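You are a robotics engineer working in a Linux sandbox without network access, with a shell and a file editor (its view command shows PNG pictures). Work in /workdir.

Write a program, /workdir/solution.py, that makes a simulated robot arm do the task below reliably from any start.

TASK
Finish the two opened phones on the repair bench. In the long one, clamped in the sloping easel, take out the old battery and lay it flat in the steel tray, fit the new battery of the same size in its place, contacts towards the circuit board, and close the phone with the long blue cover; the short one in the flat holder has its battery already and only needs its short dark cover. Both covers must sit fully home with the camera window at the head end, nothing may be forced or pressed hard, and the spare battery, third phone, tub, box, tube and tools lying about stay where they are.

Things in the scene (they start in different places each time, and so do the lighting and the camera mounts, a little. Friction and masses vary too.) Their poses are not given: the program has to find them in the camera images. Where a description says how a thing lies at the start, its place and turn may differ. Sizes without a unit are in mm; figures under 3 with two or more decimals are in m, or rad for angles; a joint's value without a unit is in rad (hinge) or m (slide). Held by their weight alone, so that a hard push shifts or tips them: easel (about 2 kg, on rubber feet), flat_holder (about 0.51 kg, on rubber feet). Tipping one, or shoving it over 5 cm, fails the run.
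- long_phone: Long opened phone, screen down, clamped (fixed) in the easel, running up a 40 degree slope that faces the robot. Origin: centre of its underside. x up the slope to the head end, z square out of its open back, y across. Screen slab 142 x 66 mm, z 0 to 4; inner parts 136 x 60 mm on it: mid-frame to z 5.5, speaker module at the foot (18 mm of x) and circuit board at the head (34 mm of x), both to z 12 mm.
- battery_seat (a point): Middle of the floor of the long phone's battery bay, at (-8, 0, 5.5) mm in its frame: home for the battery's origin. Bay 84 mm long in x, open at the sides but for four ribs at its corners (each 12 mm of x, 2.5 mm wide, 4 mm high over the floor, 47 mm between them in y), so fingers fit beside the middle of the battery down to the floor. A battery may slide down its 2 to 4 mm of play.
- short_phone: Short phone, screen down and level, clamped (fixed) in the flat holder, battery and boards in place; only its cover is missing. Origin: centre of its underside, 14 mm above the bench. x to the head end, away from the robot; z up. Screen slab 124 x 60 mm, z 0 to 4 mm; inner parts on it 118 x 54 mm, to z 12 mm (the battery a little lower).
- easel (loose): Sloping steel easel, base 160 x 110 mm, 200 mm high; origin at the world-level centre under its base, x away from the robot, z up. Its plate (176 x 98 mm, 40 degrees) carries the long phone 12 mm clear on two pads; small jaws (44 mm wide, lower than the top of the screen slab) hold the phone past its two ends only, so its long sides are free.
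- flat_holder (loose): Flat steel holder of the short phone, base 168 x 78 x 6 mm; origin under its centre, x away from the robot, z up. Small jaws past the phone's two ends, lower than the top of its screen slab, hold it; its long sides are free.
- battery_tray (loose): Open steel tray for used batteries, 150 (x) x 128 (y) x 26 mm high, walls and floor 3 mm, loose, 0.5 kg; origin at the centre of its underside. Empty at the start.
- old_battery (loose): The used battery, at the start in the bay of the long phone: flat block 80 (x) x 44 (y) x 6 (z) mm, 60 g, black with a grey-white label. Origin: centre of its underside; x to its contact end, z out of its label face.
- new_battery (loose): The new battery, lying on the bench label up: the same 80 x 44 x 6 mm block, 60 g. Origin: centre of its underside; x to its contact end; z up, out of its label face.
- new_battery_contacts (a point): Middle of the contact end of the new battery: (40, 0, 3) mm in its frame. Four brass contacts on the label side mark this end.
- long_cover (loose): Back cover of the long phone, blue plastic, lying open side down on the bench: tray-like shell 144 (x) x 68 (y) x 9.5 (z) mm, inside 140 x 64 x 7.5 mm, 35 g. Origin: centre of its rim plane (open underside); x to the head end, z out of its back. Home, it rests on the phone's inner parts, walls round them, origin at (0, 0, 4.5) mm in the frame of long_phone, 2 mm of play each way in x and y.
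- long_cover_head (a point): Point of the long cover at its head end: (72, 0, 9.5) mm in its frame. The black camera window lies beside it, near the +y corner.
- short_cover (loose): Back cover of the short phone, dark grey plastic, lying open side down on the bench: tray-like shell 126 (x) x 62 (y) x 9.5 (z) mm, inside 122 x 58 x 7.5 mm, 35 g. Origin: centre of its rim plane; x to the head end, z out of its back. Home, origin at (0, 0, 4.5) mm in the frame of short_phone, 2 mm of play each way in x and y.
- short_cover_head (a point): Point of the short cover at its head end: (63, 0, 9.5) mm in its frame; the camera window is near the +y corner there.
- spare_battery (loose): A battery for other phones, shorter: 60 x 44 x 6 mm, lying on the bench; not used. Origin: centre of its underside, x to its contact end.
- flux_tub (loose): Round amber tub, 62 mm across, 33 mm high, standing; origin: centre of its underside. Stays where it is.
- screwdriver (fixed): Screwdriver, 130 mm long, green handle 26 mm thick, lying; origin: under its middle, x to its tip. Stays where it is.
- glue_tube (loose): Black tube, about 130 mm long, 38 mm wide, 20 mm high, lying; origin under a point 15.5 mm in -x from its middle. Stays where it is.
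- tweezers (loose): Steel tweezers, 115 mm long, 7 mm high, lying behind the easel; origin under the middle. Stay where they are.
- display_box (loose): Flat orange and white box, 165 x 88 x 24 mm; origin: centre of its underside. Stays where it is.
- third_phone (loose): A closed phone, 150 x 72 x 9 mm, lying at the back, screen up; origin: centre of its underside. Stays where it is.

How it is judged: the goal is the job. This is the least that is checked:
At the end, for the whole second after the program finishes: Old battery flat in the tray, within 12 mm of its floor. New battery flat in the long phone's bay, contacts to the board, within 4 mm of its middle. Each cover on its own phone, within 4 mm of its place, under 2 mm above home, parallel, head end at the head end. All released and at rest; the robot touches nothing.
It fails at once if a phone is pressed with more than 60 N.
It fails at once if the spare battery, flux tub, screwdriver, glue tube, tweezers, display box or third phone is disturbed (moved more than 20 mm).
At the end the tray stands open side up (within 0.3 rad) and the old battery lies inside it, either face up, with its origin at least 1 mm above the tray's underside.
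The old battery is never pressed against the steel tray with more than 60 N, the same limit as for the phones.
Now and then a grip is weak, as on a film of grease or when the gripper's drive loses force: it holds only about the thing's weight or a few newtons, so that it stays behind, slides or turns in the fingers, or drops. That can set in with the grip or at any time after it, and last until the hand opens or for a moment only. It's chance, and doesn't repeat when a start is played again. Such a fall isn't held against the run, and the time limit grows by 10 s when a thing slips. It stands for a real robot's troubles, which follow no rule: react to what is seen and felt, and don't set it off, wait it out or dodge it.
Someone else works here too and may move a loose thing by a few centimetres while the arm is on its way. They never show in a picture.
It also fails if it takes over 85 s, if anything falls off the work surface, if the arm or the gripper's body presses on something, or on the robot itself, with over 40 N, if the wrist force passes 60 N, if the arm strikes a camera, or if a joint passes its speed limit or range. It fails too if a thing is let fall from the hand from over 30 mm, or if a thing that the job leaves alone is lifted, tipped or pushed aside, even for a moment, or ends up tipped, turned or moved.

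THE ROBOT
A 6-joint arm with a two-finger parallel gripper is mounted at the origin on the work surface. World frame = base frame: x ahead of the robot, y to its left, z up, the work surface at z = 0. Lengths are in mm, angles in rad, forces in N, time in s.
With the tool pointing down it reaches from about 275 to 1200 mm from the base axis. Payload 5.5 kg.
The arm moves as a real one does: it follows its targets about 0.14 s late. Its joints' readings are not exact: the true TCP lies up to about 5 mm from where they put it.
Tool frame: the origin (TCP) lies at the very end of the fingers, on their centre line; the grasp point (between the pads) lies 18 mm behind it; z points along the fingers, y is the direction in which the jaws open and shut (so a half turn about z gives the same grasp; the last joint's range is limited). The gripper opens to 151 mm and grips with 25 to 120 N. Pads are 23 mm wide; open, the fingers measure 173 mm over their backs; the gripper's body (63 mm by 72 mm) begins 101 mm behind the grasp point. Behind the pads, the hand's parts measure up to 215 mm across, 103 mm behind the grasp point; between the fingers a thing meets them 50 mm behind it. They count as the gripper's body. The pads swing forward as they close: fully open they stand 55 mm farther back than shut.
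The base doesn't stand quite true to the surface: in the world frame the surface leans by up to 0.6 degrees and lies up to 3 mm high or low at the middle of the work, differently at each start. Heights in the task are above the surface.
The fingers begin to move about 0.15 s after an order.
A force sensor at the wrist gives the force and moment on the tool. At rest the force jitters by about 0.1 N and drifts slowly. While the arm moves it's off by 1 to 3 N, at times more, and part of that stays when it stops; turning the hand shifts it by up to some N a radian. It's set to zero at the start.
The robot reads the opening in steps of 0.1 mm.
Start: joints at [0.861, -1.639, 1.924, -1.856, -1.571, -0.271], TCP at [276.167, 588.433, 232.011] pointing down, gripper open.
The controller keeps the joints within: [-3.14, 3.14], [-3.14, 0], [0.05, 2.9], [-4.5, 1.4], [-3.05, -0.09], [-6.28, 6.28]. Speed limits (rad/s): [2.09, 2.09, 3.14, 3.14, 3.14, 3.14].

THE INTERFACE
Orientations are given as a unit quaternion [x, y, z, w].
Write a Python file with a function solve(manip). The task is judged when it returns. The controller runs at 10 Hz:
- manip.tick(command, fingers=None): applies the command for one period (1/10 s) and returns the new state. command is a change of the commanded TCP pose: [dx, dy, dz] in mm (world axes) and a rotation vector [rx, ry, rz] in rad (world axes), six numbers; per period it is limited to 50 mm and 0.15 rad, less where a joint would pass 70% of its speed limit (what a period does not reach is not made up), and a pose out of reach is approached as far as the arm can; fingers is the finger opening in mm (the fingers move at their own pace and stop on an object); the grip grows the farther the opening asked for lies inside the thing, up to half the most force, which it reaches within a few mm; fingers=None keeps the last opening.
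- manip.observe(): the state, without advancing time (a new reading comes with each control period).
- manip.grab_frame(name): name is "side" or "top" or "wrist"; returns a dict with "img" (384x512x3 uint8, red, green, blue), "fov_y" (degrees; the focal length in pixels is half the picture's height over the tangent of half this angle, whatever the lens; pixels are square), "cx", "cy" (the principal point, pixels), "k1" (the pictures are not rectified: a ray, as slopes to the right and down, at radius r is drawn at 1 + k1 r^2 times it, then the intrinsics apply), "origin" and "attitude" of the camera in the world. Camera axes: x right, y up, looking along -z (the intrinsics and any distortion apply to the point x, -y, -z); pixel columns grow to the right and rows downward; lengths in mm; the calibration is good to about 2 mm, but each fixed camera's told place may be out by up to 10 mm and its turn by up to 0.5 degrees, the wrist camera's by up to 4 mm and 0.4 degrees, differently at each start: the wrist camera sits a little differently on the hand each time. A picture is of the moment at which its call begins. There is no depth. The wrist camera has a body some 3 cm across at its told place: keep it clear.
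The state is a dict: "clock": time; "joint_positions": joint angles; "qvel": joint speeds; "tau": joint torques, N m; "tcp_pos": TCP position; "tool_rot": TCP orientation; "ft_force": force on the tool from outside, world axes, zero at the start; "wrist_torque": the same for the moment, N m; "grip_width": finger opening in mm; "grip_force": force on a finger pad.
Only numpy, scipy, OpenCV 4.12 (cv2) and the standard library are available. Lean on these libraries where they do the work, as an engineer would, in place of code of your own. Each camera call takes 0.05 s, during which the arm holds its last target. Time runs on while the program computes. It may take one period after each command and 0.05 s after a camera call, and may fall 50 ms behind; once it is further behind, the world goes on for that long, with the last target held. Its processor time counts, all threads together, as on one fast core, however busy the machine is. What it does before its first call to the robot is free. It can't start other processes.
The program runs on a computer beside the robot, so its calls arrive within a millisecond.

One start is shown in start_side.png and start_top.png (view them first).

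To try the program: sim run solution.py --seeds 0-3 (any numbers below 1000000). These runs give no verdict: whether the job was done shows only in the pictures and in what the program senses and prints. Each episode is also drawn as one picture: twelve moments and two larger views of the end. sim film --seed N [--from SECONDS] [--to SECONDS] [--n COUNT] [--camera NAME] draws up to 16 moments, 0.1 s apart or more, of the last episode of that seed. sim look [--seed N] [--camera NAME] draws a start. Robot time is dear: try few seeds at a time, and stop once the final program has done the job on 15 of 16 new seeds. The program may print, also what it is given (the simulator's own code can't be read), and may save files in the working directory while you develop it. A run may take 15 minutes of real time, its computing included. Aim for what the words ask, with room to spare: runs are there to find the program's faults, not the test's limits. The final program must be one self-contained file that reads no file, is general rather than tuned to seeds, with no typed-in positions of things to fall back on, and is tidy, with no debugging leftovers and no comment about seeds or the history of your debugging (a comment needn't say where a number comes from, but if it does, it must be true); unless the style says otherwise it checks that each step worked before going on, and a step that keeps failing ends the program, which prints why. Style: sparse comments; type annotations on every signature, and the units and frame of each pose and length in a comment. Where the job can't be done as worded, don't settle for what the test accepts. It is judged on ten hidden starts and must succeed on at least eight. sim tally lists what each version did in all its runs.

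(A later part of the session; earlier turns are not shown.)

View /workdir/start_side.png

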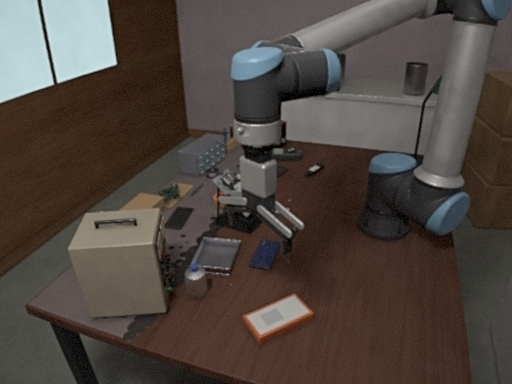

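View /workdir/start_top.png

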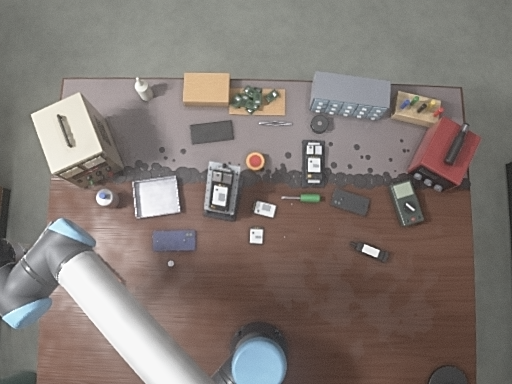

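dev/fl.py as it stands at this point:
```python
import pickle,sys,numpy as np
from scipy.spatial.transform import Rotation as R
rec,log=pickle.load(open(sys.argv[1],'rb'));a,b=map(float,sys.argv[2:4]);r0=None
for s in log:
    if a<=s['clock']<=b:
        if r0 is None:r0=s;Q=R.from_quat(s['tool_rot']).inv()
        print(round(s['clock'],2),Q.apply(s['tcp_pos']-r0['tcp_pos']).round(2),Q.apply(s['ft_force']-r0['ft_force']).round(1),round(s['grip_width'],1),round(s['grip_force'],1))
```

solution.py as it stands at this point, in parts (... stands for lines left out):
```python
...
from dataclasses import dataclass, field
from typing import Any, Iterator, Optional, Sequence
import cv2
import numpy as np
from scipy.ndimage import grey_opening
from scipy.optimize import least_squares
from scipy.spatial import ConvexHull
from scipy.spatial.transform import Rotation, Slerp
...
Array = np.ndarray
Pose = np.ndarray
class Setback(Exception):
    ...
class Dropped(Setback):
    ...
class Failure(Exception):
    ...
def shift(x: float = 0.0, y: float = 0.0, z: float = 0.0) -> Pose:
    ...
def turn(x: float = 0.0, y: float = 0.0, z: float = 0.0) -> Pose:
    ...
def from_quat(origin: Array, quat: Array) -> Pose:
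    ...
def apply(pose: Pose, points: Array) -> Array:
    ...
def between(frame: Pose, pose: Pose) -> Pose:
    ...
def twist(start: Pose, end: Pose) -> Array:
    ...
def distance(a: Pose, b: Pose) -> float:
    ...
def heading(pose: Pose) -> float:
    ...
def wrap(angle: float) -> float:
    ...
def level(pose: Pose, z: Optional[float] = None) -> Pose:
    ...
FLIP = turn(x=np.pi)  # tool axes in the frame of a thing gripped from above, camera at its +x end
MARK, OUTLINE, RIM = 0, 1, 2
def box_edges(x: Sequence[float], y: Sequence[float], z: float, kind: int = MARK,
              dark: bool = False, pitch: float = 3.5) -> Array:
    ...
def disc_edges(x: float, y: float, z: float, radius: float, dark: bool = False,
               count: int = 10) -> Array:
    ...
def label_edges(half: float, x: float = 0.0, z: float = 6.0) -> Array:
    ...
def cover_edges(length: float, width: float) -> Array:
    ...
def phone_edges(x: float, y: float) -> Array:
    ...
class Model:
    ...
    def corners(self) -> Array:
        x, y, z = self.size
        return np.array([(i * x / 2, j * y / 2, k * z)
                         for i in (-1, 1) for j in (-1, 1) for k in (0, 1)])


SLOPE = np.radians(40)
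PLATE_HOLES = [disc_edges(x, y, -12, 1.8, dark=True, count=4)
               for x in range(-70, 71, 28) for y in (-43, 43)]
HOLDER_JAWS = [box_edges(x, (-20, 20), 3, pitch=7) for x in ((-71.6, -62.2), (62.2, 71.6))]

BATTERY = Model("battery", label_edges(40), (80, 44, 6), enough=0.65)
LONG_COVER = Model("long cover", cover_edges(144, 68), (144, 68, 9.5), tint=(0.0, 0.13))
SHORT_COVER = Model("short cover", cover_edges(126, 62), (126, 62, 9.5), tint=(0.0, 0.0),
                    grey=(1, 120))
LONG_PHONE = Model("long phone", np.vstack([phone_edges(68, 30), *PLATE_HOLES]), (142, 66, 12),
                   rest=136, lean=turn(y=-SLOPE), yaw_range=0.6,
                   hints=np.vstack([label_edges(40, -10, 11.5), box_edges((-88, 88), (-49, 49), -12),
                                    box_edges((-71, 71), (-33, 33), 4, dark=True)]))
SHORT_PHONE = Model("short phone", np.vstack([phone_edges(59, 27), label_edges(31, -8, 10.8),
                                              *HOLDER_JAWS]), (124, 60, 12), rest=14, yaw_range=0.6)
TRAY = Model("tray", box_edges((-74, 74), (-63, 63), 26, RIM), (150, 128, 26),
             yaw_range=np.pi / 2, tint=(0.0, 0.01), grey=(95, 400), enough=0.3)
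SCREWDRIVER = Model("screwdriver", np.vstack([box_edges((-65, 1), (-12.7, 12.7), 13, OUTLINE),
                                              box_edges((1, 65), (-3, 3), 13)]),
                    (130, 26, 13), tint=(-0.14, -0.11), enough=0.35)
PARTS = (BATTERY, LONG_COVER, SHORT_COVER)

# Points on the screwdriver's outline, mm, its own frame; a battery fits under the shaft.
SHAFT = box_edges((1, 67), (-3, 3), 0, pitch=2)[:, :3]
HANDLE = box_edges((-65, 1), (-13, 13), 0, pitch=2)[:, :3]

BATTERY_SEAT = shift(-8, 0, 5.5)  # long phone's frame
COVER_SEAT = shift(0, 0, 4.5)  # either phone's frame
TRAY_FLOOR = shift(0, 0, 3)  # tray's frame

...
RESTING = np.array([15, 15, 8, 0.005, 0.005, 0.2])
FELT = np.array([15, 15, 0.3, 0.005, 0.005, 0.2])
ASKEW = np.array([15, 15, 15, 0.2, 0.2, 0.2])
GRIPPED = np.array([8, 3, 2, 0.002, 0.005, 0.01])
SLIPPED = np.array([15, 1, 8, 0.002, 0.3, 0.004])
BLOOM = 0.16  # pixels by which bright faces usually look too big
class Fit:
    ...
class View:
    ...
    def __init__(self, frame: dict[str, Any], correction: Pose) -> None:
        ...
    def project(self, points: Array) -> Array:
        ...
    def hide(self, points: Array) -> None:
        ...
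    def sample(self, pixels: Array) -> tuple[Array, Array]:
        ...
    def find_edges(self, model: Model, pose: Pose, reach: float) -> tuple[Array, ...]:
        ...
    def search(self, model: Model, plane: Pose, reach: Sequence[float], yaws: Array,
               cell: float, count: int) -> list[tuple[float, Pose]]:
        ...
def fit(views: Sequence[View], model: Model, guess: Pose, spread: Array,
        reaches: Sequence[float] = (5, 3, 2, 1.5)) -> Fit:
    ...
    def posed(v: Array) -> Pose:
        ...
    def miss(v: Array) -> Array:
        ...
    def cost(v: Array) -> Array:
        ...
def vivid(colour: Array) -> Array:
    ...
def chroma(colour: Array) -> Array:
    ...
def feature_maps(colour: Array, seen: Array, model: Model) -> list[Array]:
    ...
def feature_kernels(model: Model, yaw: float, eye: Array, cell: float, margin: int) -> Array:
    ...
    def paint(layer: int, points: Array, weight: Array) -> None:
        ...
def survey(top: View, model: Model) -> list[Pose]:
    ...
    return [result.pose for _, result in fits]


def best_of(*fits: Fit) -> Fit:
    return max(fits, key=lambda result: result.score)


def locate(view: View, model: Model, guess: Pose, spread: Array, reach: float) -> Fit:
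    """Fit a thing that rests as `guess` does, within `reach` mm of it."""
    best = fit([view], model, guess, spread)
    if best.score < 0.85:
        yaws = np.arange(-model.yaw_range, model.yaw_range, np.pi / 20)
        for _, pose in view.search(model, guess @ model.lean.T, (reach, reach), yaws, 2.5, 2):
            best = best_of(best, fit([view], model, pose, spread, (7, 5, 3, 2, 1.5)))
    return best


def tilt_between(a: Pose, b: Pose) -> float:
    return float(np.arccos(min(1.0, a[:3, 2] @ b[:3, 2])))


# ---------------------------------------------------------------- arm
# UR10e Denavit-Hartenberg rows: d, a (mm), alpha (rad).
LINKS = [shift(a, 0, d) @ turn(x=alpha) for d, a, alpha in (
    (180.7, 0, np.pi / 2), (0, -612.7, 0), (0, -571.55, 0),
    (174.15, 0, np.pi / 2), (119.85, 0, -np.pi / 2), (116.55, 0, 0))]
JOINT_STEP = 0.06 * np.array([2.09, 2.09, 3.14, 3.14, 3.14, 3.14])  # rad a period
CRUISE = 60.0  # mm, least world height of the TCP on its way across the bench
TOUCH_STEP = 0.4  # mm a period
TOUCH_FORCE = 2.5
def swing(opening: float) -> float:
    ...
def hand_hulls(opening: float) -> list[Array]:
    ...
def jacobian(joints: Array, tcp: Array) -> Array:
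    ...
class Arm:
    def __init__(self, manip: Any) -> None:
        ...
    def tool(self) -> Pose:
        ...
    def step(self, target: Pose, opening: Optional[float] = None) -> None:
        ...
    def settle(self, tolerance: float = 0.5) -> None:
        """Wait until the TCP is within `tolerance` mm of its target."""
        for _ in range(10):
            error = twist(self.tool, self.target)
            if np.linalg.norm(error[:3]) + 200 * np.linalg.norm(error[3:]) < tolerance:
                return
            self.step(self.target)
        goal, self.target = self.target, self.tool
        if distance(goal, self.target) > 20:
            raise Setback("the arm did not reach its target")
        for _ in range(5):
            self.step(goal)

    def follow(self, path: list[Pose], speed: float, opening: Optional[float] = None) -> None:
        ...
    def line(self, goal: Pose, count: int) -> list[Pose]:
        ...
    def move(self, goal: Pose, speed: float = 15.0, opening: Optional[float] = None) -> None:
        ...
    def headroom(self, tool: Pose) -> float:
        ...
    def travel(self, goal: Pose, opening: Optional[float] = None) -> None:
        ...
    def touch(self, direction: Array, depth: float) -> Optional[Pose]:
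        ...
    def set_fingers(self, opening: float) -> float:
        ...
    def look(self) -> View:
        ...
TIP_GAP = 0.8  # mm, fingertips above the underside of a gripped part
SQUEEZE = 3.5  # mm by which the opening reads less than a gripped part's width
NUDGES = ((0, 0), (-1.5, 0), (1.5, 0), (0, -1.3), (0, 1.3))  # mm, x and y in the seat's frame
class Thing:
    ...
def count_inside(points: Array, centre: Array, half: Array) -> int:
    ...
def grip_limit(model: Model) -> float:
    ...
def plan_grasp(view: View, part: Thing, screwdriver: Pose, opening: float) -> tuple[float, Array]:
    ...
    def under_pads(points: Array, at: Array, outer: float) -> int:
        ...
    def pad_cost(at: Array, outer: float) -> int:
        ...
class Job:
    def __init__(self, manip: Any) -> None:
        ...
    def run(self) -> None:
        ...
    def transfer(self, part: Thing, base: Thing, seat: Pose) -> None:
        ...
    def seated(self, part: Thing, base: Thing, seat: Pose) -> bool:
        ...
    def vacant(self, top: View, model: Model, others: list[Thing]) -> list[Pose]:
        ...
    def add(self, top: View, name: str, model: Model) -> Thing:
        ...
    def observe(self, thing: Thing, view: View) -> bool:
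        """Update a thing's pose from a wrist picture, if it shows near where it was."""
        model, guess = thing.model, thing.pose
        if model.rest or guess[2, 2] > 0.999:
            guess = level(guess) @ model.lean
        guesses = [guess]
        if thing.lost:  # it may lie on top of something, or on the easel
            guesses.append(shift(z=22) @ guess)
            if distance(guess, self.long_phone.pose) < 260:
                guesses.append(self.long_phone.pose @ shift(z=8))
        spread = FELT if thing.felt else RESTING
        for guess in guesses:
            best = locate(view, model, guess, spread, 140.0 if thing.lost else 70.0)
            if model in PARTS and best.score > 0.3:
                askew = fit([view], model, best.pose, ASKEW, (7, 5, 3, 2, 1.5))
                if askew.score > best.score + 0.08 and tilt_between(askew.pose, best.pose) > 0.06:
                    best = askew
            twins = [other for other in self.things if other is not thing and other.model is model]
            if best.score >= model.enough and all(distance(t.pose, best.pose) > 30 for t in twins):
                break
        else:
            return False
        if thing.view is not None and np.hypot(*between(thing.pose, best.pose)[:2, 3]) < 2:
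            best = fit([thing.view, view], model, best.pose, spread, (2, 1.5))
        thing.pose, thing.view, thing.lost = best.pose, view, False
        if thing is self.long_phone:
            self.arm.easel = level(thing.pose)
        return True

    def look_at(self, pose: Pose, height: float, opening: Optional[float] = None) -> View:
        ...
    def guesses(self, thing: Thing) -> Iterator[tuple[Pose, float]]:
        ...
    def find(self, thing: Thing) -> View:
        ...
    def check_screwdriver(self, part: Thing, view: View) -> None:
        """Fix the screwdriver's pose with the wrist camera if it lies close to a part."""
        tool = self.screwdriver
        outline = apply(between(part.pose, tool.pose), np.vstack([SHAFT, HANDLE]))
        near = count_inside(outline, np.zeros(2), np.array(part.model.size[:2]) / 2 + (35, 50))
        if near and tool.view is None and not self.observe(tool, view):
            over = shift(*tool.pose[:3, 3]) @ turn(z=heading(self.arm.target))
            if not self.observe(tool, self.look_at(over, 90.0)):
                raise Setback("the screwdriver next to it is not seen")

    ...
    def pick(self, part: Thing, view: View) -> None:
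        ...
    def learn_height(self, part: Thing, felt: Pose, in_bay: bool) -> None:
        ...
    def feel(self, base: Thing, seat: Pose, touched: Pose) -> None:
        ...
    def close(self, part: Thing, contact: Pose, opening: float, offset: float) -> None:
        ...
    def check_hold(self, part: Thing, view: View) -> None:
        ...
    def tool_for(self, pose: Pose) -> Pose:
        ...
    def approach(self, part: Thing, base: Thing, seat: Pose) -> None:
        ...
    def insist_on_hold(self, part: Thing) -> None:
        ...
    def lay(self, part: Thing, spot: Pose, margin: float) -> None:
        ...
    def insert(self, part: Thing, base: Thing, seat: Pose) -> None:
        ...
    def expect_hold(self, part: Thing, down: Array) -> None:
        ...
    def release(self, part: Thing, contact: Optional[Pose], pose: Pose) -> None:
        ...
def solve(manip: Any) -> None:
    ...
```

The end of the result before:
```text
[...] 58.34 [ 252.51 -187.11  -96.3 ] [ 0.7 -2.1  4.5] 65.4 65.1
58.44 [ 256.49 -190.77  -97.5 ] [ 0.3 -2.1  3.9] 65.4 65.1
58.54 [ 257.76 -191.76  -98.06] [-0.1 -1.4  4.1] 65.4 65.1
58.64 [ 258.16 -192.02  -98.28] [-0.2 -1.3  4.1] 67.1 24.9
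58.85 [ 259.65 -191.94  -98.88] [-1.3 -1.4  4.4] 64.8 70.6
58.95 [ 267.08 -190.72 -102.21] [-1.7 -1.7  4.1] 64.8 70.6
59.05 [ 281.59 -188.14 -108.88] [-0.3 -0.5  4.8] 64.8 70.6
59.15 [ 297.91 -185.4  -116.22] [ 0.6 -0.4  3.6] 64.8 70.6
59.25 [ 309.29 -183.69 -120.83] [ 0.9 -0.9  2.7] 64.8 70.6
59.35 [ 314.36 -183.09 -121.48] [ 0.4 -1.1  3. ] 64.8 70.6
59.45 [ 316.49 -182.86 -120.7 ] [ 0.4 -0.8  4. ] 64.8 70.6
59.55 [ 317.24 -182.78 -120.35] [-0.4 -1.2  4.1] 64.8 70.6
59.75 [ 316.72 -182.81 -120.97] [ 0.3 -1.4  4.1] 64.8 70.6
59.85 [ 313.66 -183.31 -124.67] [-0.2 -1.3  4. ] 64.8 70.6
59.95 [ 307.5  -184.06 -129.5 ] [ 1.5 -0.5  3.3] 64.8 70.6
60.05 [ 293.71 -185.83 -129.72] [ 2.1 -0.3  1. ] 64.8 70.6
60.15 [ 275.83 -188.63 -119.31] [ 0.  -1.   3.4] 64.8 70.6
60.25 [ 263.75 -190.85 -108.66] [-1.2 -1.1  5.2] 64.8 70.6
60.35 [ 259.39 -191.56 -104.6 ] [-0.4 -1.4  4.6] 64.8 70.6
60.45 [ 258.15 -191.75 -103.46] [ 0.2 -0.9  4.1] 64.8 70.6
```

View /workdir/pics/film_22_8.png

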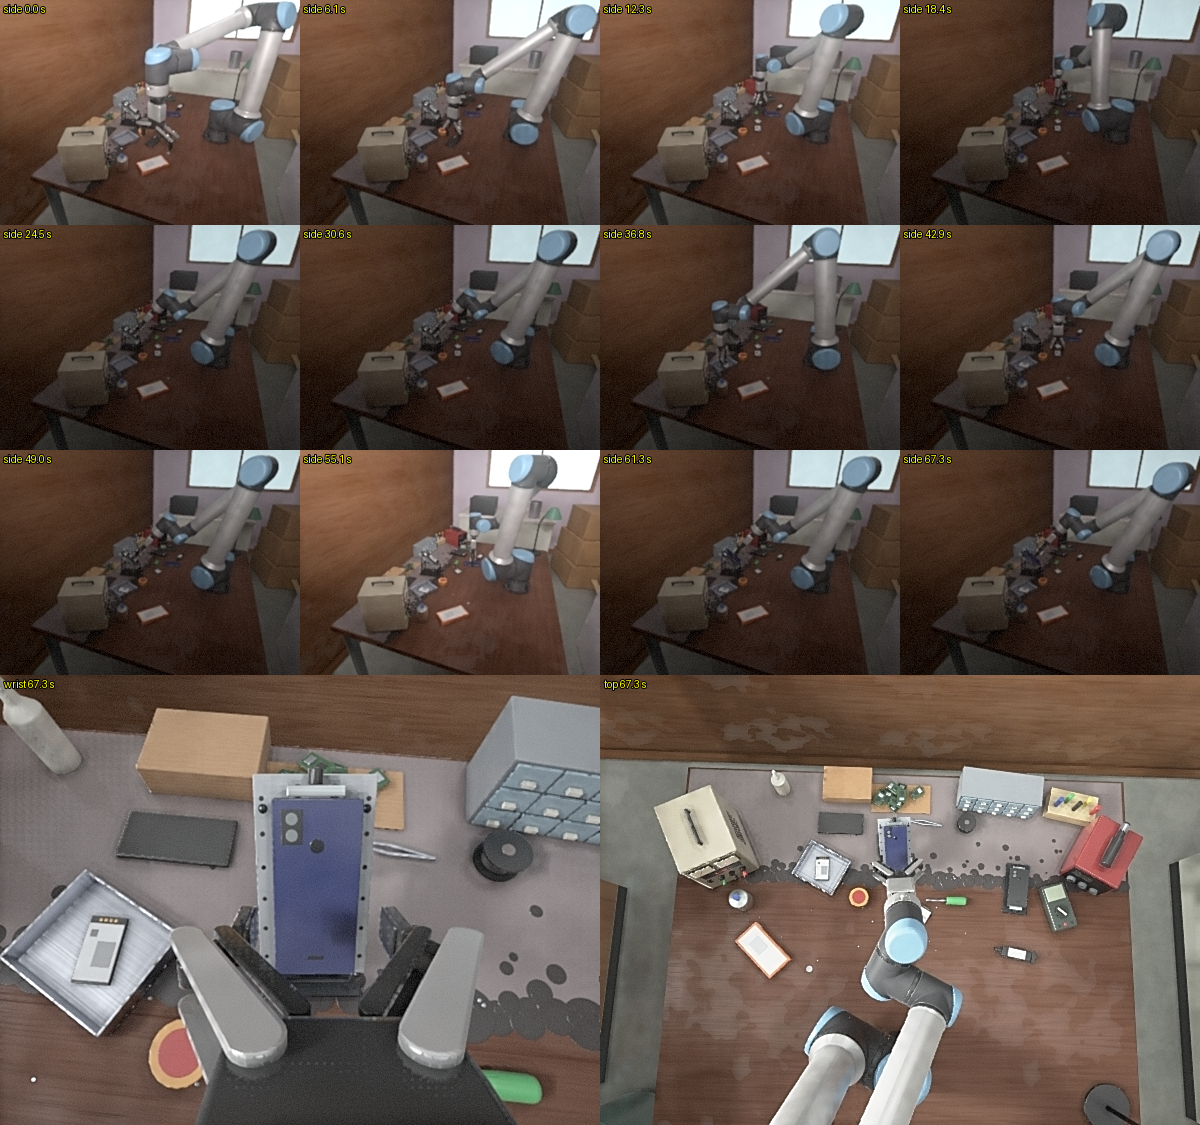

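```bash
cd /workdir; awk '/^seed 4: /,/^seed 5: /' dev/out_4-9.txt | grep -E "^ +(6[3-9]|7)"; python3 dev/fl.py data/run_8215e2.pkl 69 70.6
cat > dev/sd.py <<'E'
import sys;sys.path[:0]=['.','dev']
import pickle,cv2,numpy as np,solution as S,glob
I=[]
for fn in sys.argv[1:]:
  rec,log=pickle.load(open(fn,'rb'))
  for r in rec:
    for n,T,ok in r.get('show',[]):
      if n=='screwdriver':
        v=S.View(r['frame'],S.shift());v.camera=r['cam']
        f=S.locate(v,S.SCREWDRIVER,S.level(T)@S.shift(9,-8),S.RESTING,70);T=f.pose;print(fn,round(f.score,2),round(f.weakest,2),T[:3,3].round(1))
        X,Y=np.meshgrid(np.arange(-480,481)/6,-np.arange(-150,151)/6)
        im=cv2.remap(r['frame']['img'][...,::-1],v.project(S.apply(T,np.dstack([X,Y,X*0+13]))).astype(np.float32),None,cv2.INTER_CUBIC)
        for p in S.SCREWDRIVER.edges: cv2.circle(im,(round(480+6*p[0]),round(150-6*p[1])),2,(0,0,255),-1)
        I.append(im)
cv2.imwrite('pics/m.png',np.vstack(I))
E
python3 dev/sd.py data/run_{8215e2,70be59,620b70,901929,5b738f}.pkl
```

View /workdir/pics/m.png

```text
    63.53 #26 hold [0.84, 0.82] [0.6, -0.3, 6.2][0.011, 0.0, -0.0] 67.8 7
    65.83 #27 hold [0.84, 0.85] [0.6, -0.3, 6.2][0.01, 0.0, -0.0] 67.8 7
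    65.83 #27 obs long phone True [0.9] [693.3, 99.1, 133.8][-0.15, -0.694, -0.004] d [ 0. -0.  0.]
    66.74 #28 hold [0.79, 0.8] [0.6, -0.2, 6.2][0.009, 0.0, -0.0] 67.8 7
    70.19 touch None of 13.0 F [-0.2  0.   0.1]
    70.29 #29 hold [0.76, 0.76] [0.0, -0.1, 6.2][0.007, 0.0, -0.0] 67.8 7
    71.59 #30 obs long cover True [0.84, 0.84, 0.38, 0.84] [688.6, 100.1, 136.0][-0.149, -0.694, -0.005] d [-2.3  0.3  0.3]
    71.59 SEATED long cover True [-2.3, 0.3, 0.3][0.001, -0.001, -0.0]
69.09 [0. 0. 0.] [0. 0. 0.] 67.8 7.3
69.19 [-0.  -0.   0.4] [ 0.   0.2 -0. ] 67.8 7.3
69.29 [0.  0.  0.8] [ 0.   0.  -0.1] 67.8 7.3
69.39 [-0.01  0.01  1.2 ] [ 0.1 -0.1 -0.1] 67.8 7.3
69.49 [-0.   0.   1.6] [ 0.2  0.2 -0.4] 67.8 7.4
69.59 [ 0.05 -0.    1.98] [ 0.2  0.3 -0.9] 67.8 7.5
69.69 [ 0.07 -0.    2.37] [ 0.2  0.1 -0.9] 67.8 7.6
69.79 [ 0.07 -0.01  2.77] [ 0.4  0.  -1.2] 67.8 7.7
69.89 [ 0.07 -0.01  3.17] [ 0.3  0.  -0.7] 67.8 7.4
69.99 [ 0.07 -0.01  3.57] [ 0.4  0.3 -0.9] 67.8 7.3
70.09 [ 0.07 -0.    3.97] [ 0.2  0.  -0.9] 67.8 7.4
70.19 [ 0.07 -0.01  4.37] [ 0.2  0.1 -0.9] 67.8 7.4
70.29 [ 0.08 -0.    4.71] [ 0.1  0.1 -0.8] 67.8 7.3
70.49 [ 0.08 -0.    4.89] [ 0.3  0.  -0.9] 67.8 7.3
70.59 [ 0.05 -0.01  4.92] [ 0.3  0.1 -0.5] 74.1 0.0
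data/run_8215e2.pkl 0.55 0.29 [ 512.8 -142.6   -4.1]
data/run_70be59.pkl 0.44 0.28 [ 506.9 -135.2    3.7]
data/run_620b70.pkl 0.58 0.28 [ 511.6 -138.3   -0.9]
data/run_901929.pkl 0.48 0.28 [ 510.6 -139.4   -7.2]
```

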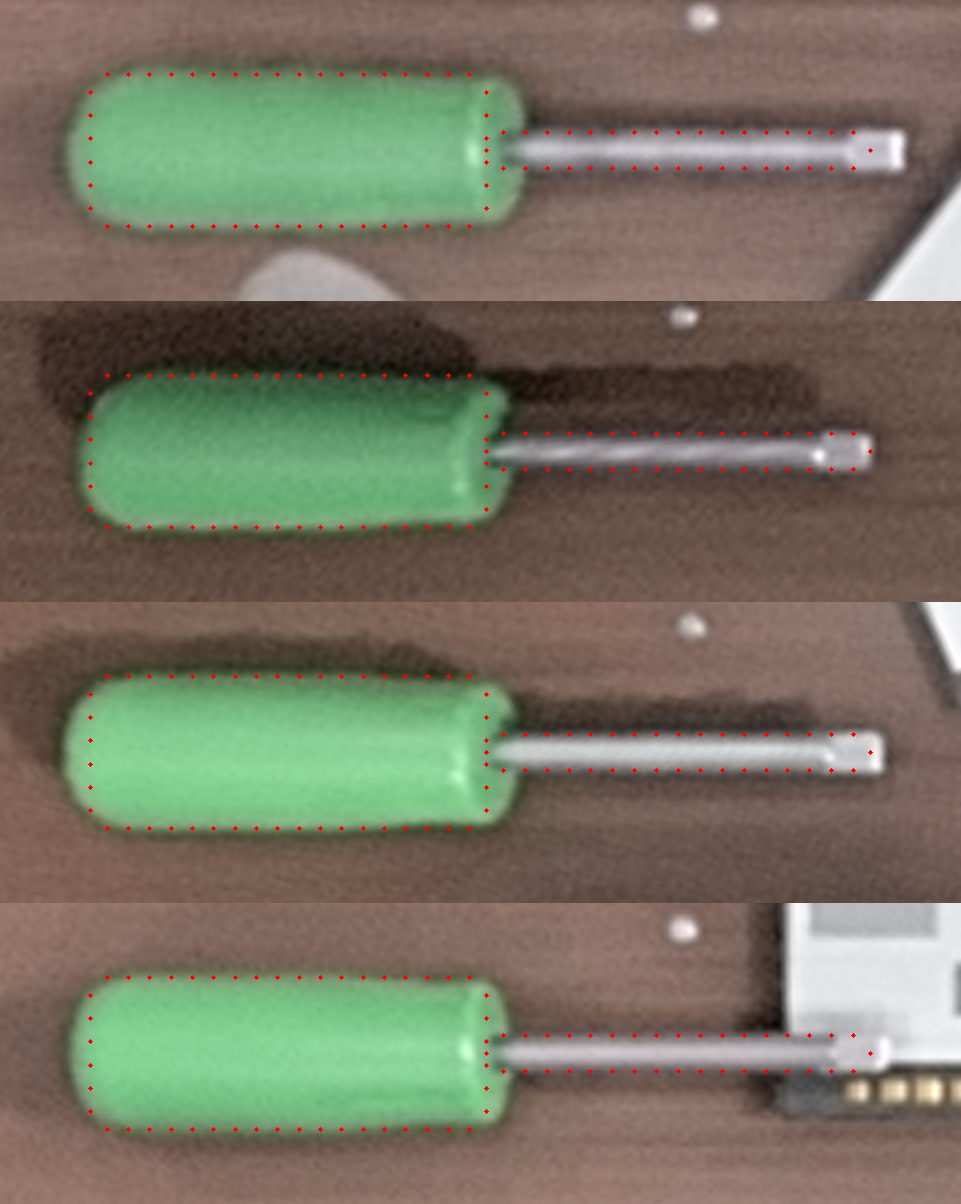

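```bash
cd /workdir; python3 - <<'E'
s=open('solution.py').read()
def rep(a,b):
    global s
    assert s.count(a)==1,(a,s.count(a)); s=s.replace(a,b)
rep('''np.vstack([box_edges((-65, 1), (-12.7, 12.7), 13, OUTLINE),
                                              box_edges((1, 65), (-3, 3), 13)]),''','''np.vstack([box_edges((-67, 3), (-12.5, 12.5), 13, OUTLINE),
                                              box_edges((3, 65), (-2.8, 2.8), 13),
                                              disc_edges(62, 0, 13, 3.2, count=16)]),''')
rep("tint=(-0.14, -0.11), enough=0.35)","tint=(-0.14, -0.11), enough=0.3)")
rep("grey=(95, 400), enough=0.3)","grey=(95, 400))")
rep("SHAFT = box_edges((1, 67)","SHAFT = box_edges((1, 68)")
i=s.index("def locate(");j=s.index("def tilt_between")
s=s[:i]+'''def locate(view: View, model: Model, guess: Pose, spread: Array, reach: float,
           taken: Sequence[Pose]) -> Fit:
    """Fit a thing that rests as `guess` does, within `reach` mm of it and not at a taken place."""
    def free(pose: Pose) -> bool:
        return all(distance(pose, other) > 38 for other in taken)

    fits = [fit([view], model, guess, spread)]
    if fits[0].score < 0.85 or not free(fits[0].pose):
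        yaws = np.arange(-model.yaw_range, model.yaw_range, np.pi / 20)
        found = view.search(model, guess @ model.lean.T, (reach, reach), yaws, cell=2.5, count=3)
        found = [(strength, pose) for strength, pose in found if free(pose)]
        fits += [fit([view], model, pose, spread, (7, 5, 3, 2, 1.5))
                 for strength, pose in found if strength > 0.7 * found[0][0]]
    return best_of(Fit(guess, 0.0, 0.0), *(result for result in fits if free(result.pose)))


'''+s[j:]
rep('''        spread = FELT if thing.felt else RESTING
        for guess''','''        spread = FELT if thing.felt else RESTING
        twins = [other.pose for other in self.things if other is not thing and other.model is model]
        for guess''')
rep("140.0 if thing.lost else 70.0)","140.0 if thing.lost else 70.0, twins)")
rep('''            twins = [other for other in self.things if other is not thing and other.model is model]
            if best.score >= model.enough and all(distance(t.pose, best.pose) > 30 for t in twins):
''','''            if best.score >= model.enough:
''')
rep('''        if near and tool.view is None and not self.observe(tool, view):
''','''        if not near or tool.view is not None:
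            return
        tool.pose, tool.felt = level(tool.pose, part.pose[2, 3]), True
        if not self.observe(tool, view):
''')
rep('''        goal, self.target = self.target, self.tool
        if distance(goal, self.target) > 20:
            raise Setback("the arm did not reach its target")
        for _ in range(5):
            self.step(goal)
''','''        if distance(self.tool, self.target) > 3:
            self.target = self.tool
            raise Setback("the arm did not reach its target")
''')
open('solution.py','w').write(s)
E
sed -i 's/S.level(T)@S.shift(9,-8),S.RESTING,70)/S.level(T,[s for s in r["show"] if s[0]=="battery"][0][1][2,3])@S.shift(9,-8),S.FELT,70,[])/' dev/sd.py; python3 dev/sd.py data/run_{8215e2,70be59,620b70,901929,5b738f}.pkl
cat > dev/lens.py <<'E'
import sys;sys.path[:0]=['.','dev']
import pickle,cv2,numpy as np,solution as S,glob,dataclasses
M={m.name:m for m in (S.LONG_COVER,S.SHORT_COVER)}
for fn in sys.argv[1:]:
  rec,log=pickle.load(open(fn,'rb'));o=[]
  for r in rec:
    for n,T,ok in r.get('show',[])[-2:]:
      if n in M and ok:
        v=S.View(r['frame'],S.shift());v.camera=r['cam'];m=M[n]
        a=S.fit([v],m,T,S.RESTING).score;b=S.fit([v],m,T@S.turn(z=np.pi),S.RESTING).score;o.append(round(float(a-b),2))
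  print(fn,o)
E
python3 dev/lens.py data/run_{8215e2,70be59,620b70,901929,5b738f,97f1b6,f3ab44,5fc57e,678d61,fcc3ab}.pkl
```

View /workdir/pics/m.png

```text
data/run_8215e2.pkl 0.58 0.26 [ 512.7 -140.2   -2.1]
data/run_70be59.pkl 0.44 0.36 [ 508.7 -138.2   -4.3]
data/run_620b70.pkl 0.61 0.27 [ 511.9 -139.5   -4.2]
data/run_901929.pkl 0.53 0.35 [ 510.6 -139.3   -6.2]
data/run_8215e2.pkl [0.22, 0.2, 0.22, 0.22, 0.17, 0.19, 0.21, 0.21, 0.2, 0.21, 0.18, 0.09, 0.15, 0.08, 0.2]
data/run_70be59.pkl [0.21, 0.22, 0.22, 0.21, 0.2, 0.2, 0.18, 0.19, 0.17, 0.17, 0.2, 0.17, 0.08, 0.18, 0.13, 0.19]
data/run_620b70.pkl [0.22, 0.22, 0.23, 0.23, 0.15, 0.13, 0.12, 0.19, 0.2, 0.2, 0.2, 0.19, 0.17, 0.2]
data/run_901929.pkl [0.2, 0.22, 0.19, 0.19, 0.19, 0.15, 0.17, 0.2, 0.19, 0.14, 0.18, 0.18, 0.17, 0.18]
data/run_5b738f.pkl [0.21, 0.21, 0.2, 0.2, 0.21, 0.21, 0.18, 0.17, 0.2, 0.15, 0.17, 0.17, 0.17, 0.18]
data/run_97f1b6.pkl [0.23, 0.22, 0.22, 0.22, 0.2, 0.16, 0.17, 0.18, 0.19, 0.17, 0.07, 0.18, 0.16, 0.17]
data/run_f3ab44.pkl [0.23, 0.22, 0.22, 0.22, 0.14, 0.21, 0.14, 0.22, 0.21, 0.2, 0.19, 0.19, 0.15, 0.19, 0.19, 0.18]
data/run_5fc57e.pkl [0.22, 0.21, 0.22, 0.22, 0.17, 0.19, 0.06, 0.16, 0.18, 0.2, 0.2, 0.19, 0.16, 0.16]
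data/run_678d61.pkl [0.21, 0.22, 0.11, 0.11, 0.23, 0.16, 0.08, 0.2, 0.21, 0.2, 0.18, 0.13]
data/run_fcc3ab.pkl [0.21, 0.08, 0.2, 0.2, 0.21, 0.21, 0.19, 0.2, 0.2, 0.2, 0.2, 0.21]
```

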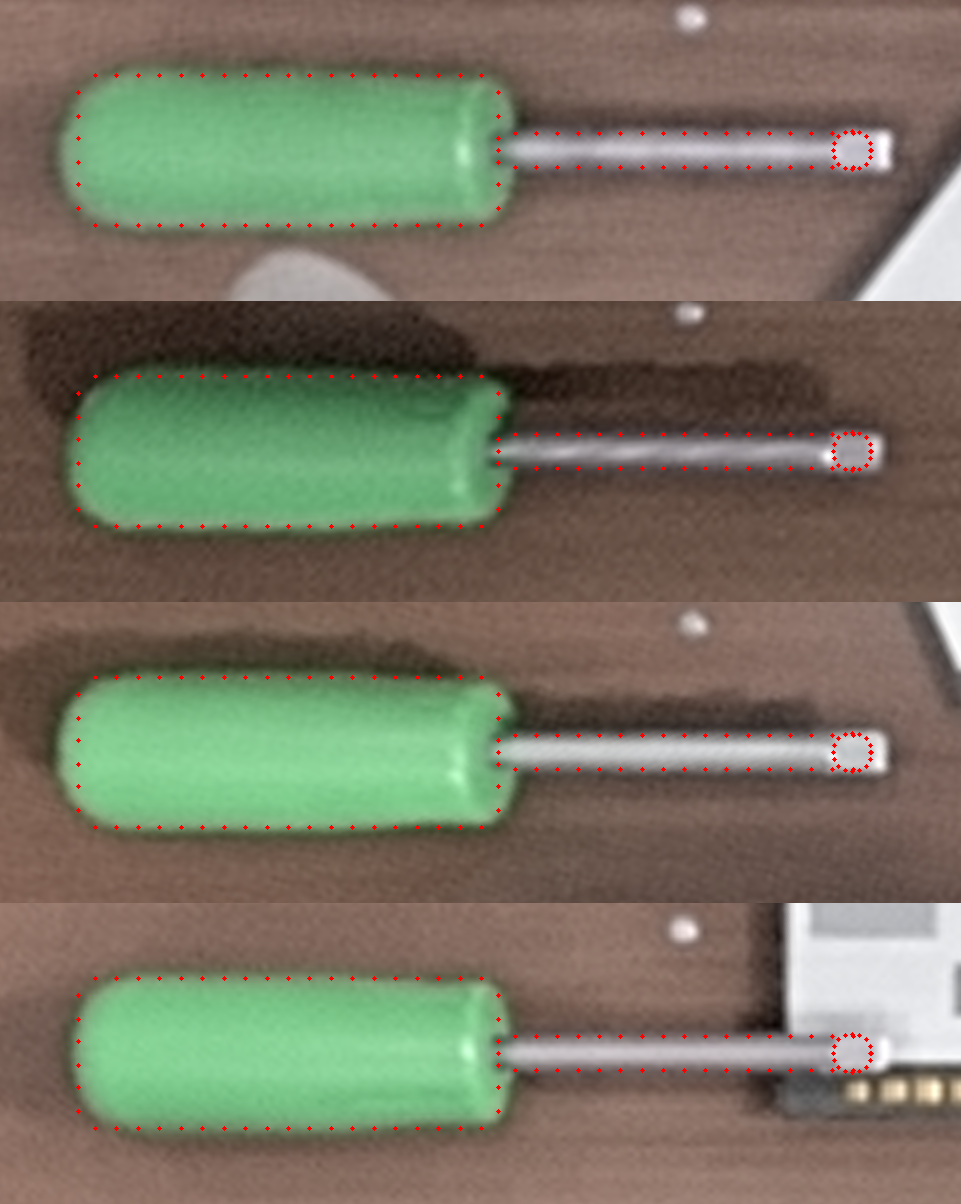

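```bash
cd /workdir; python3 - <<'E'
s=open('solution.py').read()
def rep(a,b):
    global s
    assert s.count(a)==1,(a,s.count(a)); s=s.replace(a,b)
rep('''if strength > 0.7 * found[0][0]]
''','''if strength > 0.7 * found[0][0]]
        if model.yaw_range == np.pi:
            fits.append(fit([view], model, best_of(*fits).pose @ turn(z=np.pi), spread))
''')
rep("SHAFT = box_edges((1, 68)","SHAFT = box_edges((1, 69)")
open('solution.py','w').write(s)
E
cat > dev/fault.py <<'E'

_ap=Job.approach;_in=Job.insert;_done=set()
def _ap2(s,part,base,seat):
    if part.name in DROP and part.name not in _done:
        _done.add(part.name);p=part.pose
        s.lay(part,shift(350,-20,np.mean(s.bench))@turn(z=.9),6.0);part.pose=p
        s.arm.travel(shift(420,70,90)@FLIP,32);print('FAULT drop');raise Dropped('injected')
    return _ap(s,part,base,seat)
def _in2(s,part,base,seat):
    if part.name in CROOK and part.name not in _done:
        _done.add(part.name);a=s.arm;T=base.pose@seat@CROOK[part.name]
        a.move(s.tool_for(T@shift(z=15)));a.move(s.tool_for(T@shift(z=11)));c=a.touch(-T[:3,2],12);print('FAULT crooked')
        return s.release(part,c,base.pose@seat)
    return _in(s,part,base,seat)
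Job.approach=_ap2;Job.insert=_in2
E
(cat solution.py dev/tail.py dev/fault.py; echo "DROP={'old battery'};CROOK={'short cover':shift(0,3.5,0)}") > dev/f1.py
(cat solution.py dev/tail.py dev/fault.py; echo "DROP={'short cover'};CROOK={'new battery':shift(0,3,0)}") > dev/f2.py
(cat solution.py dev/tail.py dev/fault.py; echo "DROP={};CROOK={'long cover':shift(0,4,0)}") > dev/f3.py
for i in 1 2 3; do sim run dev/f$i.py --seeds $((9+i)) > dev/f$i.txt; done; grep -v "hold" dev/f1.txt dev/f2.txt -h; tail -32 dev/f3.txt
```

```text
seed 10: ran (79.51 s, 4.06 s of it while the program computed)
  peaks (forces smoothed over 0.04 s; joint_speed as a share of its limit): {'wrist_N': 27.72, 'joint_speed': 0.57}
  printed:
    data/run_6c617a.pkl
    3.52 #1 obs short cover True [0.87, 0.88] [405.1, 190.6, -1.8][0.03, 0.002, -0.0] d [-2.6 -1.2 -1.7]
      grasp (0.0, array([0., 0.]))
    4.33 #2 obs short cover True [0.82, 0.82, 0.6, 0.83, 0.8] [405.1, 190.0, -0.5][0.039, -0.006, -0.001] d [-0.  -0.5  1.3]
    7.26 touch 6.98 of 16.0 F [-4.8 -1.3 10.4]
    10.08 #4 obs short phone True [0.96] [536.5, 336.2, 14.4][-0.071, 0.002, 0.001] d [-2.9 -4.6  0.4]
    10.9 #5 obs short phone True [0.95, 0.85] [536.6, 336.2, 14.3][-0.074, 0.006, 0.001] d [ 0.1 -0.  -0.1]
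    13.23 touch 3.3 of 12 F [-1.   0.1  3.8]
    FAULT crooked
    14.53 #6 obs short cover True [0.72, 0.72, 0.53, 0.73] [537.7, 339.8, 19.3][-0.065, -0.001, -0.002] d [0.8 3.7 0.5]
    14.53 SEATED short cover True [0.8, 3.7, 0.5][0.009, -0.007, -0.003]
    16.37 #7 obs long phone True [0.94] [665.8, -46.0, 131.6][-0.143, -0.691, 0.003] d [-3.5 -3.1 -2.8]
    16.92 #8 obs old battery True [0.97, 0.97] [654.2, -44.6, 130.1][-0.143, -0.691, 0.003] d [-2.  -0.2  0.8]
    17.67 #9 obs old battery True [0.93, 0.94, 0.93] [654.1, -44.5, 130.2][-0.146, -0.691, 0.007] d [0.  0.  0.2]
    17.67 #9 obs long phone True [0.94, 0.94] [665.7, -46.1, 131.6][-0.142, -0.685, 0.005] d [-0.1 -0.   0.1]
    17.67 SEATED old battery True [-1.9, -0.1, 0.8][-0.003, -0.005, -0.001]
    20.18 touch 6.23 of 9.5 F [-5.8  1.2  4.9]
    25.13 touch 5.44 of 14.0 F [-1.1  0.7  5.9]
    FAULT drop
    27.1 s, old battery: injected
    27.93 #11 obs old battery True [0.0, 0.95, 0.67, 0.59, 0.95] [348.8, -16.6, 1.8][0.904, -0.0, 0.0] d [-70.6 -71.    1.8]
      grasp (0.0, array([0., 0.]))
    29.4 #12 obs old battery True [0.96, 0.96] [349.9, -20.0, 0.7][0.906, 0.0, 0.0] d [-2.  -3.1 -1.1]
    31.55 touch 4.6 of 9.5 F [-2.6  1.3  7.9]
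    34.5 #14 obs tray True [0.68, 0.98] [523.4, -318.6, 0.6][-1.31, 0.004, 0.001] d [ 9.9 -0.8  0. ]
    38.99 touch 11.71 of 20.0 F [-0.5  0.9  6.4]
    40.29 #15 obs old battery True [0.91, 0.96] [523.6, -318.7, -0.3][-0.002, 0.003, 0.0] d [ 0.   0.2 -3.8]
    40.29 SEATED old battery True [0.2, 0.2, -3.8][1.308, 0.003, -0.003]
    42.14 #16 obs new battery True [0.6, 0.96, 0.53, 0.96] [521.0, -44.0, -2.6][1.622, -0.0, -0.0] d [-7.2 -1.5 -2.6]
      grasp (0.0, array([0., 0.]))
    43.25 #17 obs new battery True [0.95, 0.95, 0.92] [520.8, -44.0, -2.3][1.622, -0.001, 0.0] d [0.  0.2 0.3]
    45.1 touch 3.68 of 9.5 F [-5.9  2.7 14.9]
    50.18 touch -0.99 of 12.0 F [-1.3  1.6  6. ]
    51.2 s, new battery: it sat badly in the fingers and was laid down
    52.28 #19 obs new battery True [0.93, 0.98] [523.3, -43.3, 8.0][1.627, 0.001, -0.0] d [ 1.2 -1.   9.5]
      grasp (0.0, array([0., 0.]))
    53.29 #20 obs new battery True [0.73, 0.73, 0.4, 0.96, 0.94] [523.1, -44.1, 6.3][1.622, 0.183, 0.008] d [-0.7  0.3 -1.7]
    56.8 touch None of 9.5 F [-0.2 -0.  -0. ]
    60.6 #22 obs long phone True [0.94] [666.7, -46.4, 130.9][-0.142, -0.69, 0.003] d [ 0.4 -0.2 -0.2]
    63.85 touch 8.26 of 11.0 F [-2.7  0.4  2.2]
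    65.15 #24 obs new battery True [0.96, 0.96] [655.3, -44.7, 129.2][-0.142, -0.69, 0.004] d [-2.   0.   0.5]
    65.15 SEATED new battery True [-2.0, 0.0, 0.5][0.0, 0.0, 0.001]
    67.0 #25 obs long cover True [0.91, 0.92] [363.2, -297.2, -2.1][-1.626, 0.005, -0.0] d [ 2.2  1.9 -2.1]
      grasp (0.0, array([0., 0.]))
    67.81 #26 obs long cover True [0.91, 0.9, 0.89] [363.2, -297.0, -1.6][-1.627, 0.003, 0.001] d [-0.2  0.   0.4]
    69.82 touch 4.08 of 9.5 F [-3.   7.4 18.6]
    73.22 #28 obs long phone True [0.95] [666.7, -46.5, 130.9][-0.143, -0.694, 0.002] d [-0.  -0.1 -0.1]
    76.78 touch 9.4 of 13.0 F [-9.6  1.8  8.2]
    78.08 #30 obs long cover True [0.86, 0.86] [662.5, -45.8, 131.9][-0.143, -0.693, 0.002] d [-2.6  0.2 -1. ]
    78.08 SEATED long cover True [-2.6, 0.2, -1.0][0.0, 0.0, 0.0]
    done: battery changed and both phones closed
seed 10 drawn, picture: /workdir/pics/film_23_10.png
1 run
seed 11: ran (78.64 s, 4.94 s of it while the program computed)
  peaks (forces smoothed over 0.04 s; joint_speed as a share of its limit): {'wrist_N': 26.37, 'joint_speed': 0.59}
  printed:
    data/run_f57643.pkl
    4.78 #1 obs short cover True [0.53, 0.86, 0.65, 0.85] [448.5, -318.8, -4.4][-2.935, -0.001, -0.001] d [-13.6   2.5  -4.4]
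      grasp (0.0, array([0., 0.]))
    5.82 #2 obs short cover True [0.84, 0.84, 0.62, 0.83, 0.81] [448.6, -319.1, -5.0][-2.937, -0.003, -0.0] d [-0.   0.3 -0.5]
    8.94 touch 7.69 of 16.0 F [-5.5  6.  16. ]
    16.57 touch 11.6 of 14.0 F [-0.6  0.5  5. ]
    FAULT drop
    18.6 s, short cover: injected
    19.37 #4 obs short cover True [0.08, 0.85, 0.64, 0.86] [348.3, -18.3, -6.8][0.899, 0.001, -0.001] d [-71.1 -71.7  -6.8]
      grasp (0.0, array([0., 0.]))
    20.97 #5 obs short cover True [0.77, 0.77, 0.53, 0.78] [351.4, -19.7, -1.0][0.906, 0.007, 0.001] d [ 0.8 -3.4  5.8]
    24.28 touch 8.56 of 9.5 F [-4.1  2.4  9.4]
    27.73 #7 obs short phone True [0.4, 0.96] [490.8, 389.5, 8.6][0.002, -0.001, -0.001] d [10.7 -1.2 -5.4]
    28.59 #8 obs short phone True [0.96, 0.94] [490.8, 389.6, 8.8][0.001, -0.0, -0.001] d [0.1 0.1 0.2]
    33.06 touch 12.91 of 15.5 F [-0.2  0.2  2.2]
    34.36 #10 obs short cover True [0.77, 0.77, 0.58, 0.78] [490.9, 389.9, 10.6][-0.006, -0.004, 0.0] d [ 0.1  0.3 -0.3]
    34.36 SEATED short cover True [0.1, 0.3, -0.3][-0.006, -0.004, 0.001]
    36.17 #11 obs long phone True [0.96] [570.6, 53.3, 128.5][-0.175, -0.696, -0.008] d [  2.1  -0.4 -11.5]
    36.72 #12 obs old battery True [0.96, 0.96] [559.5, 55.3, 126.3][-0.176, -0.696, -0.008] d [-2.2 -0.1  0.1]
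    37.47 #13 obs old battery True [0.95, 0.95, 0.94] [559.2, 55.5, 126.7][-0.176, -0.699, -0.007] d [0.1 0.2 0.5]
    37.47 #13 obs long phone True [0.93, 0.91] [570.4, 53.4, 128.6][-0.175, -0.695, -0.011] d [-0.1  0.1  0.2]
    37.47 SEATED old battery True [-2.0, -0.0, 0.3][-0.001, -0.004, 0.004]
    39.88 touch 5.83 of 9.5 F [-7.2  1.5  5.7]
    41.1 s, old battery: it slipped out of the fingers
    41.88 #14 obs old battery True [0.93, 0.94] [560.0, 54.5, 126.3][-0.175, -0.7, -0.008] d [ 0.4 -0.8  0.4]
    42.63 #15 obs old battery True [0.96, 0.96, 0.95] [559.9, 54.6, 126.4][-0.175, -0.704, -0.006] d [-0.   0.1  0.1]
    42.63 #15 obs long phone True [0.94] [571.4, 53.4, 127.9][-0.175, -0.695, -0.006] d [ 0.2  0.1 -0.2]
    42.63 SEATED old battery True [-1.8, -0.8, 0.7][0.0, -0.009, 0.0]
    44.94 touch 5.41 of 9.5 F [-9.5  1.5  7.7]
    47.99 #17 obs tray True [0.81, 0.89] [618.1, -358.6, -4.8][0.865, -0.001, -0.001] d [-0.3 -7.7 -0.1]
    51.7 touch 7.8 of 20.0 F [-1.1  0.4  2.9]
    53.0 #18 obs old battery True [0.94, 0.95] [617.7, -359.0, -2.8][0.002, 0.002, 0.0] d [-0.5 -0.3 -1.1]
    53.0 SEATED old battery True [-0.6, 0.0, -1.1][-0.863, 0.004, -0.0]
    54.55 #19 obs new battery True [0.34, 0.96, 0.51, 0.97] [437.2, -42.5, -5.5][0.756, -0.0, -0.0] d [  4.2 -10.3  -5.5]
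    54.55 #19 obs screwdriver True [0.22, 0.62, 0.46, 0.23] [509.8, -140.2, -5.4][1.573, 0.001, -0.0] d [-3.3 -9.6  0. ]
      grasp (0.0, array([0., 0.]))
    55.71 #20 obs new battery True [0.95, 0.96, 0.89] [436.9, -42.1, -4.7][0.753, -0.003, -0.001] d [0.1 0.5 0.7]
    57.92 touch 4.88 of 9.5 F [-9.   4.1 19.7]
    61.07 #22 obs long phone True [0.96] [572.0, 53.2, 127.7][-0.175, -0.695, -0.006] d [ 0.4 -0.  -0.4]
    63.98 touch 6.63 of 12 F [-8.4  1.1  6.7]
    FAULT crooked
    65.28 #23 obs new battery True [0.88, 0.96] [561.6, 57.5, 123.9][-0.171, -0.693, -0.008] d [-2.9  2.4 -1.3]
    65.28 SEATED new battery True [-2.9, 2.4, -1.3][0.003, 0.002, 0.001]
    66.78 #24 obs long cover True [0.49, 0.94, 0.74, 0.94] [406.0, 261.7, -7.5][-0.776, -0.0, -0.001] d [ 5.9  9.  -7.5]
      grasp (0.0, array([0., 0.]))
    67.92 #25 obs long cover True [0.94, 0.95, 0.93] [405.9, 261.8, -7.4][-0.776, 0.002, 0.001] d [-0.1  0.   0.1]
    69.83 touch 3.63 of 9.5 F [-9.5 -1.  21.7]
    72.78 #27 obs long phone True [0.94] [572.0, 53.2, 127.8][-0.174, -0.697, -0.006] d [ 0.1 -0.   0.1]
    75.72 touch 6.65 of 13.0 F [-5.7  1.2  5.2]
    77.03 #29 obs long cover True [0.79, 0.79, 0.57, 0.8] [567.7, 52.9, 128.3][-0.153, -0.699, -0.02] d [-2.9 -1.  -1.5]
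    77.03 SEATED long cover True [-2.9, -1.0, -1.5][0.016, -0.002, -0.0]
    done: battery changed and both phones closed
seed 11 drawn, picture: /workdir/pics/film_24_11.png
1 run
    40.16 #17 hold [0.86, 0.86] [-0.4, -0.1, 1.8][0.001, 0.0, -0.0] 40.2 62
    40.16 #17 obs long phone True [0.93] [672.8, 75.5, 135.0][-0.121, -0.694, 0.001] d [ 0.4 -0.1 -0.3]
    40.96 #18 hold [0.87, 0.87] [-0.4, -0.1, 1.8][0.002, 0.0, -0.0] 40.2 62
    43.41 touch 8.15 of 11.0 F [-14.5   1.3  12.3]
    44.71 #19 obs new battery True [0.9, 0.9] [662.2, 77.0, 132.0][-0.122, -0.695, 0.001] d [-2.2  0.2 -0.9]
    44.71 SEATED new battery True [-2.2, 0.2, -0.9][-0.001, -0.001, 0.0]
    46.76 #20 obs long cover True [0.58, 0.91, 0.71, 0.92] [395.7, 309.6, -4.4][-1.86, 0.002, -0.001] d [ 9.1 -0.4 -4.3]
      grasp (0.0, array([0., 0.]))
    47.85 #21 obs long cover True [0.81, 0.81, 0.63, 0.87, 0.8] [395.6, 309.7, -3.9][-1.858, -0.0, 0.001] d [-0.1 -0.1  0.5]
    49.99 touch 3.86 of 9.5 F [-0.6 -0.5  2.8]
    51.39 #22 hold [0.91, 0.91] [0.0, -0.2, 6.2][0.005, 0.0, -0.0] 65.4 65
    53.64 #23 hold [0.84, 0.85] [-0.0, -0.1, 6.2][0.001, 0.0, -0.0] 65.4 65
    53.64 #23 obs long phone True [0.91] [673.1, 75.3, 135.1][-0.12, -0.696, 0.002] d [ 0.3 -0.2 -0.2]
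    55.75 touch 2.67 of 12 F [-2.3  0.5  2.3]
    FAULT crooked
    57.05 #24 obs long cover True [0.62, 0.65, 0.6, 0.72] [665.1, 80.6, 141.1][-0.117, -0.698, -0.001] d [-2.7  4.3  5.6]
    57.05 SEATED long cover False [-2.7, 4.3, 5.6][0.002, -0.002, -0.001]
    57.0 s, long cover: it is not seen lying in its place
    58.07 #25 obs long cover True [0.64, 0.64, 0.61, 0.74, 0.73] [668.1, 79.9, 137.9][-0.112, -0.663, -0.162] d [ 0.3 -0.4 -4.4]
    58.07 SEATED long cover False [-2.4, 4.0, 1.2][0.006, 0.033, -0.159]
    59.12 #26 obs long cover True [0.73, 0.76, 0.55, 0.82] [665.5, 79.7, 137.1][-0.133, -0.668, -0.149] d [-2.5 -0.6  0.8]
    63.37 touch None of 12.5 F [ 0.1 -0.2  0.2]
    64.77 #27 hold [0.81, 0.87] [0.3, -0.5, 6.2][0.005, 0.0, -0.0] 65.5 67
    65.57 #28 hold [0.83, 0.86] [0.4, -0.5, 6.2][0.004, 0.0, -0.0] 65.5 67
    65.57 #28 obs long phone True [0.9] [673.1, 75.3, 135.2][-0.118, -0.695, 0.002] d [ 0.  -0.   0.1]
    66.48 #29 hold [0.86, 0.88] [0.5, -0.5, 6.2][0.005, 0.0, -0.0] 65.5 67
    68.93 touch 8.66 of 13.0 F [-2.1  0.2  2.2]
    70.23 #30 obs long cover True [0.73, 0.73, 0.61, 0.77] [669.0, 75.9, 134.5][-0.117, -0.698, 0.001] d [-3.6  0.1 -2.4]
    70.23 SEATED long cover True [-3.6, 0.1, -2.4][0.001, -0.003, -0.001]
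    done: battery changed and both phones closed
seed 12 drawn, picture: /workdir/pics/film_25_12.png
1 run
```

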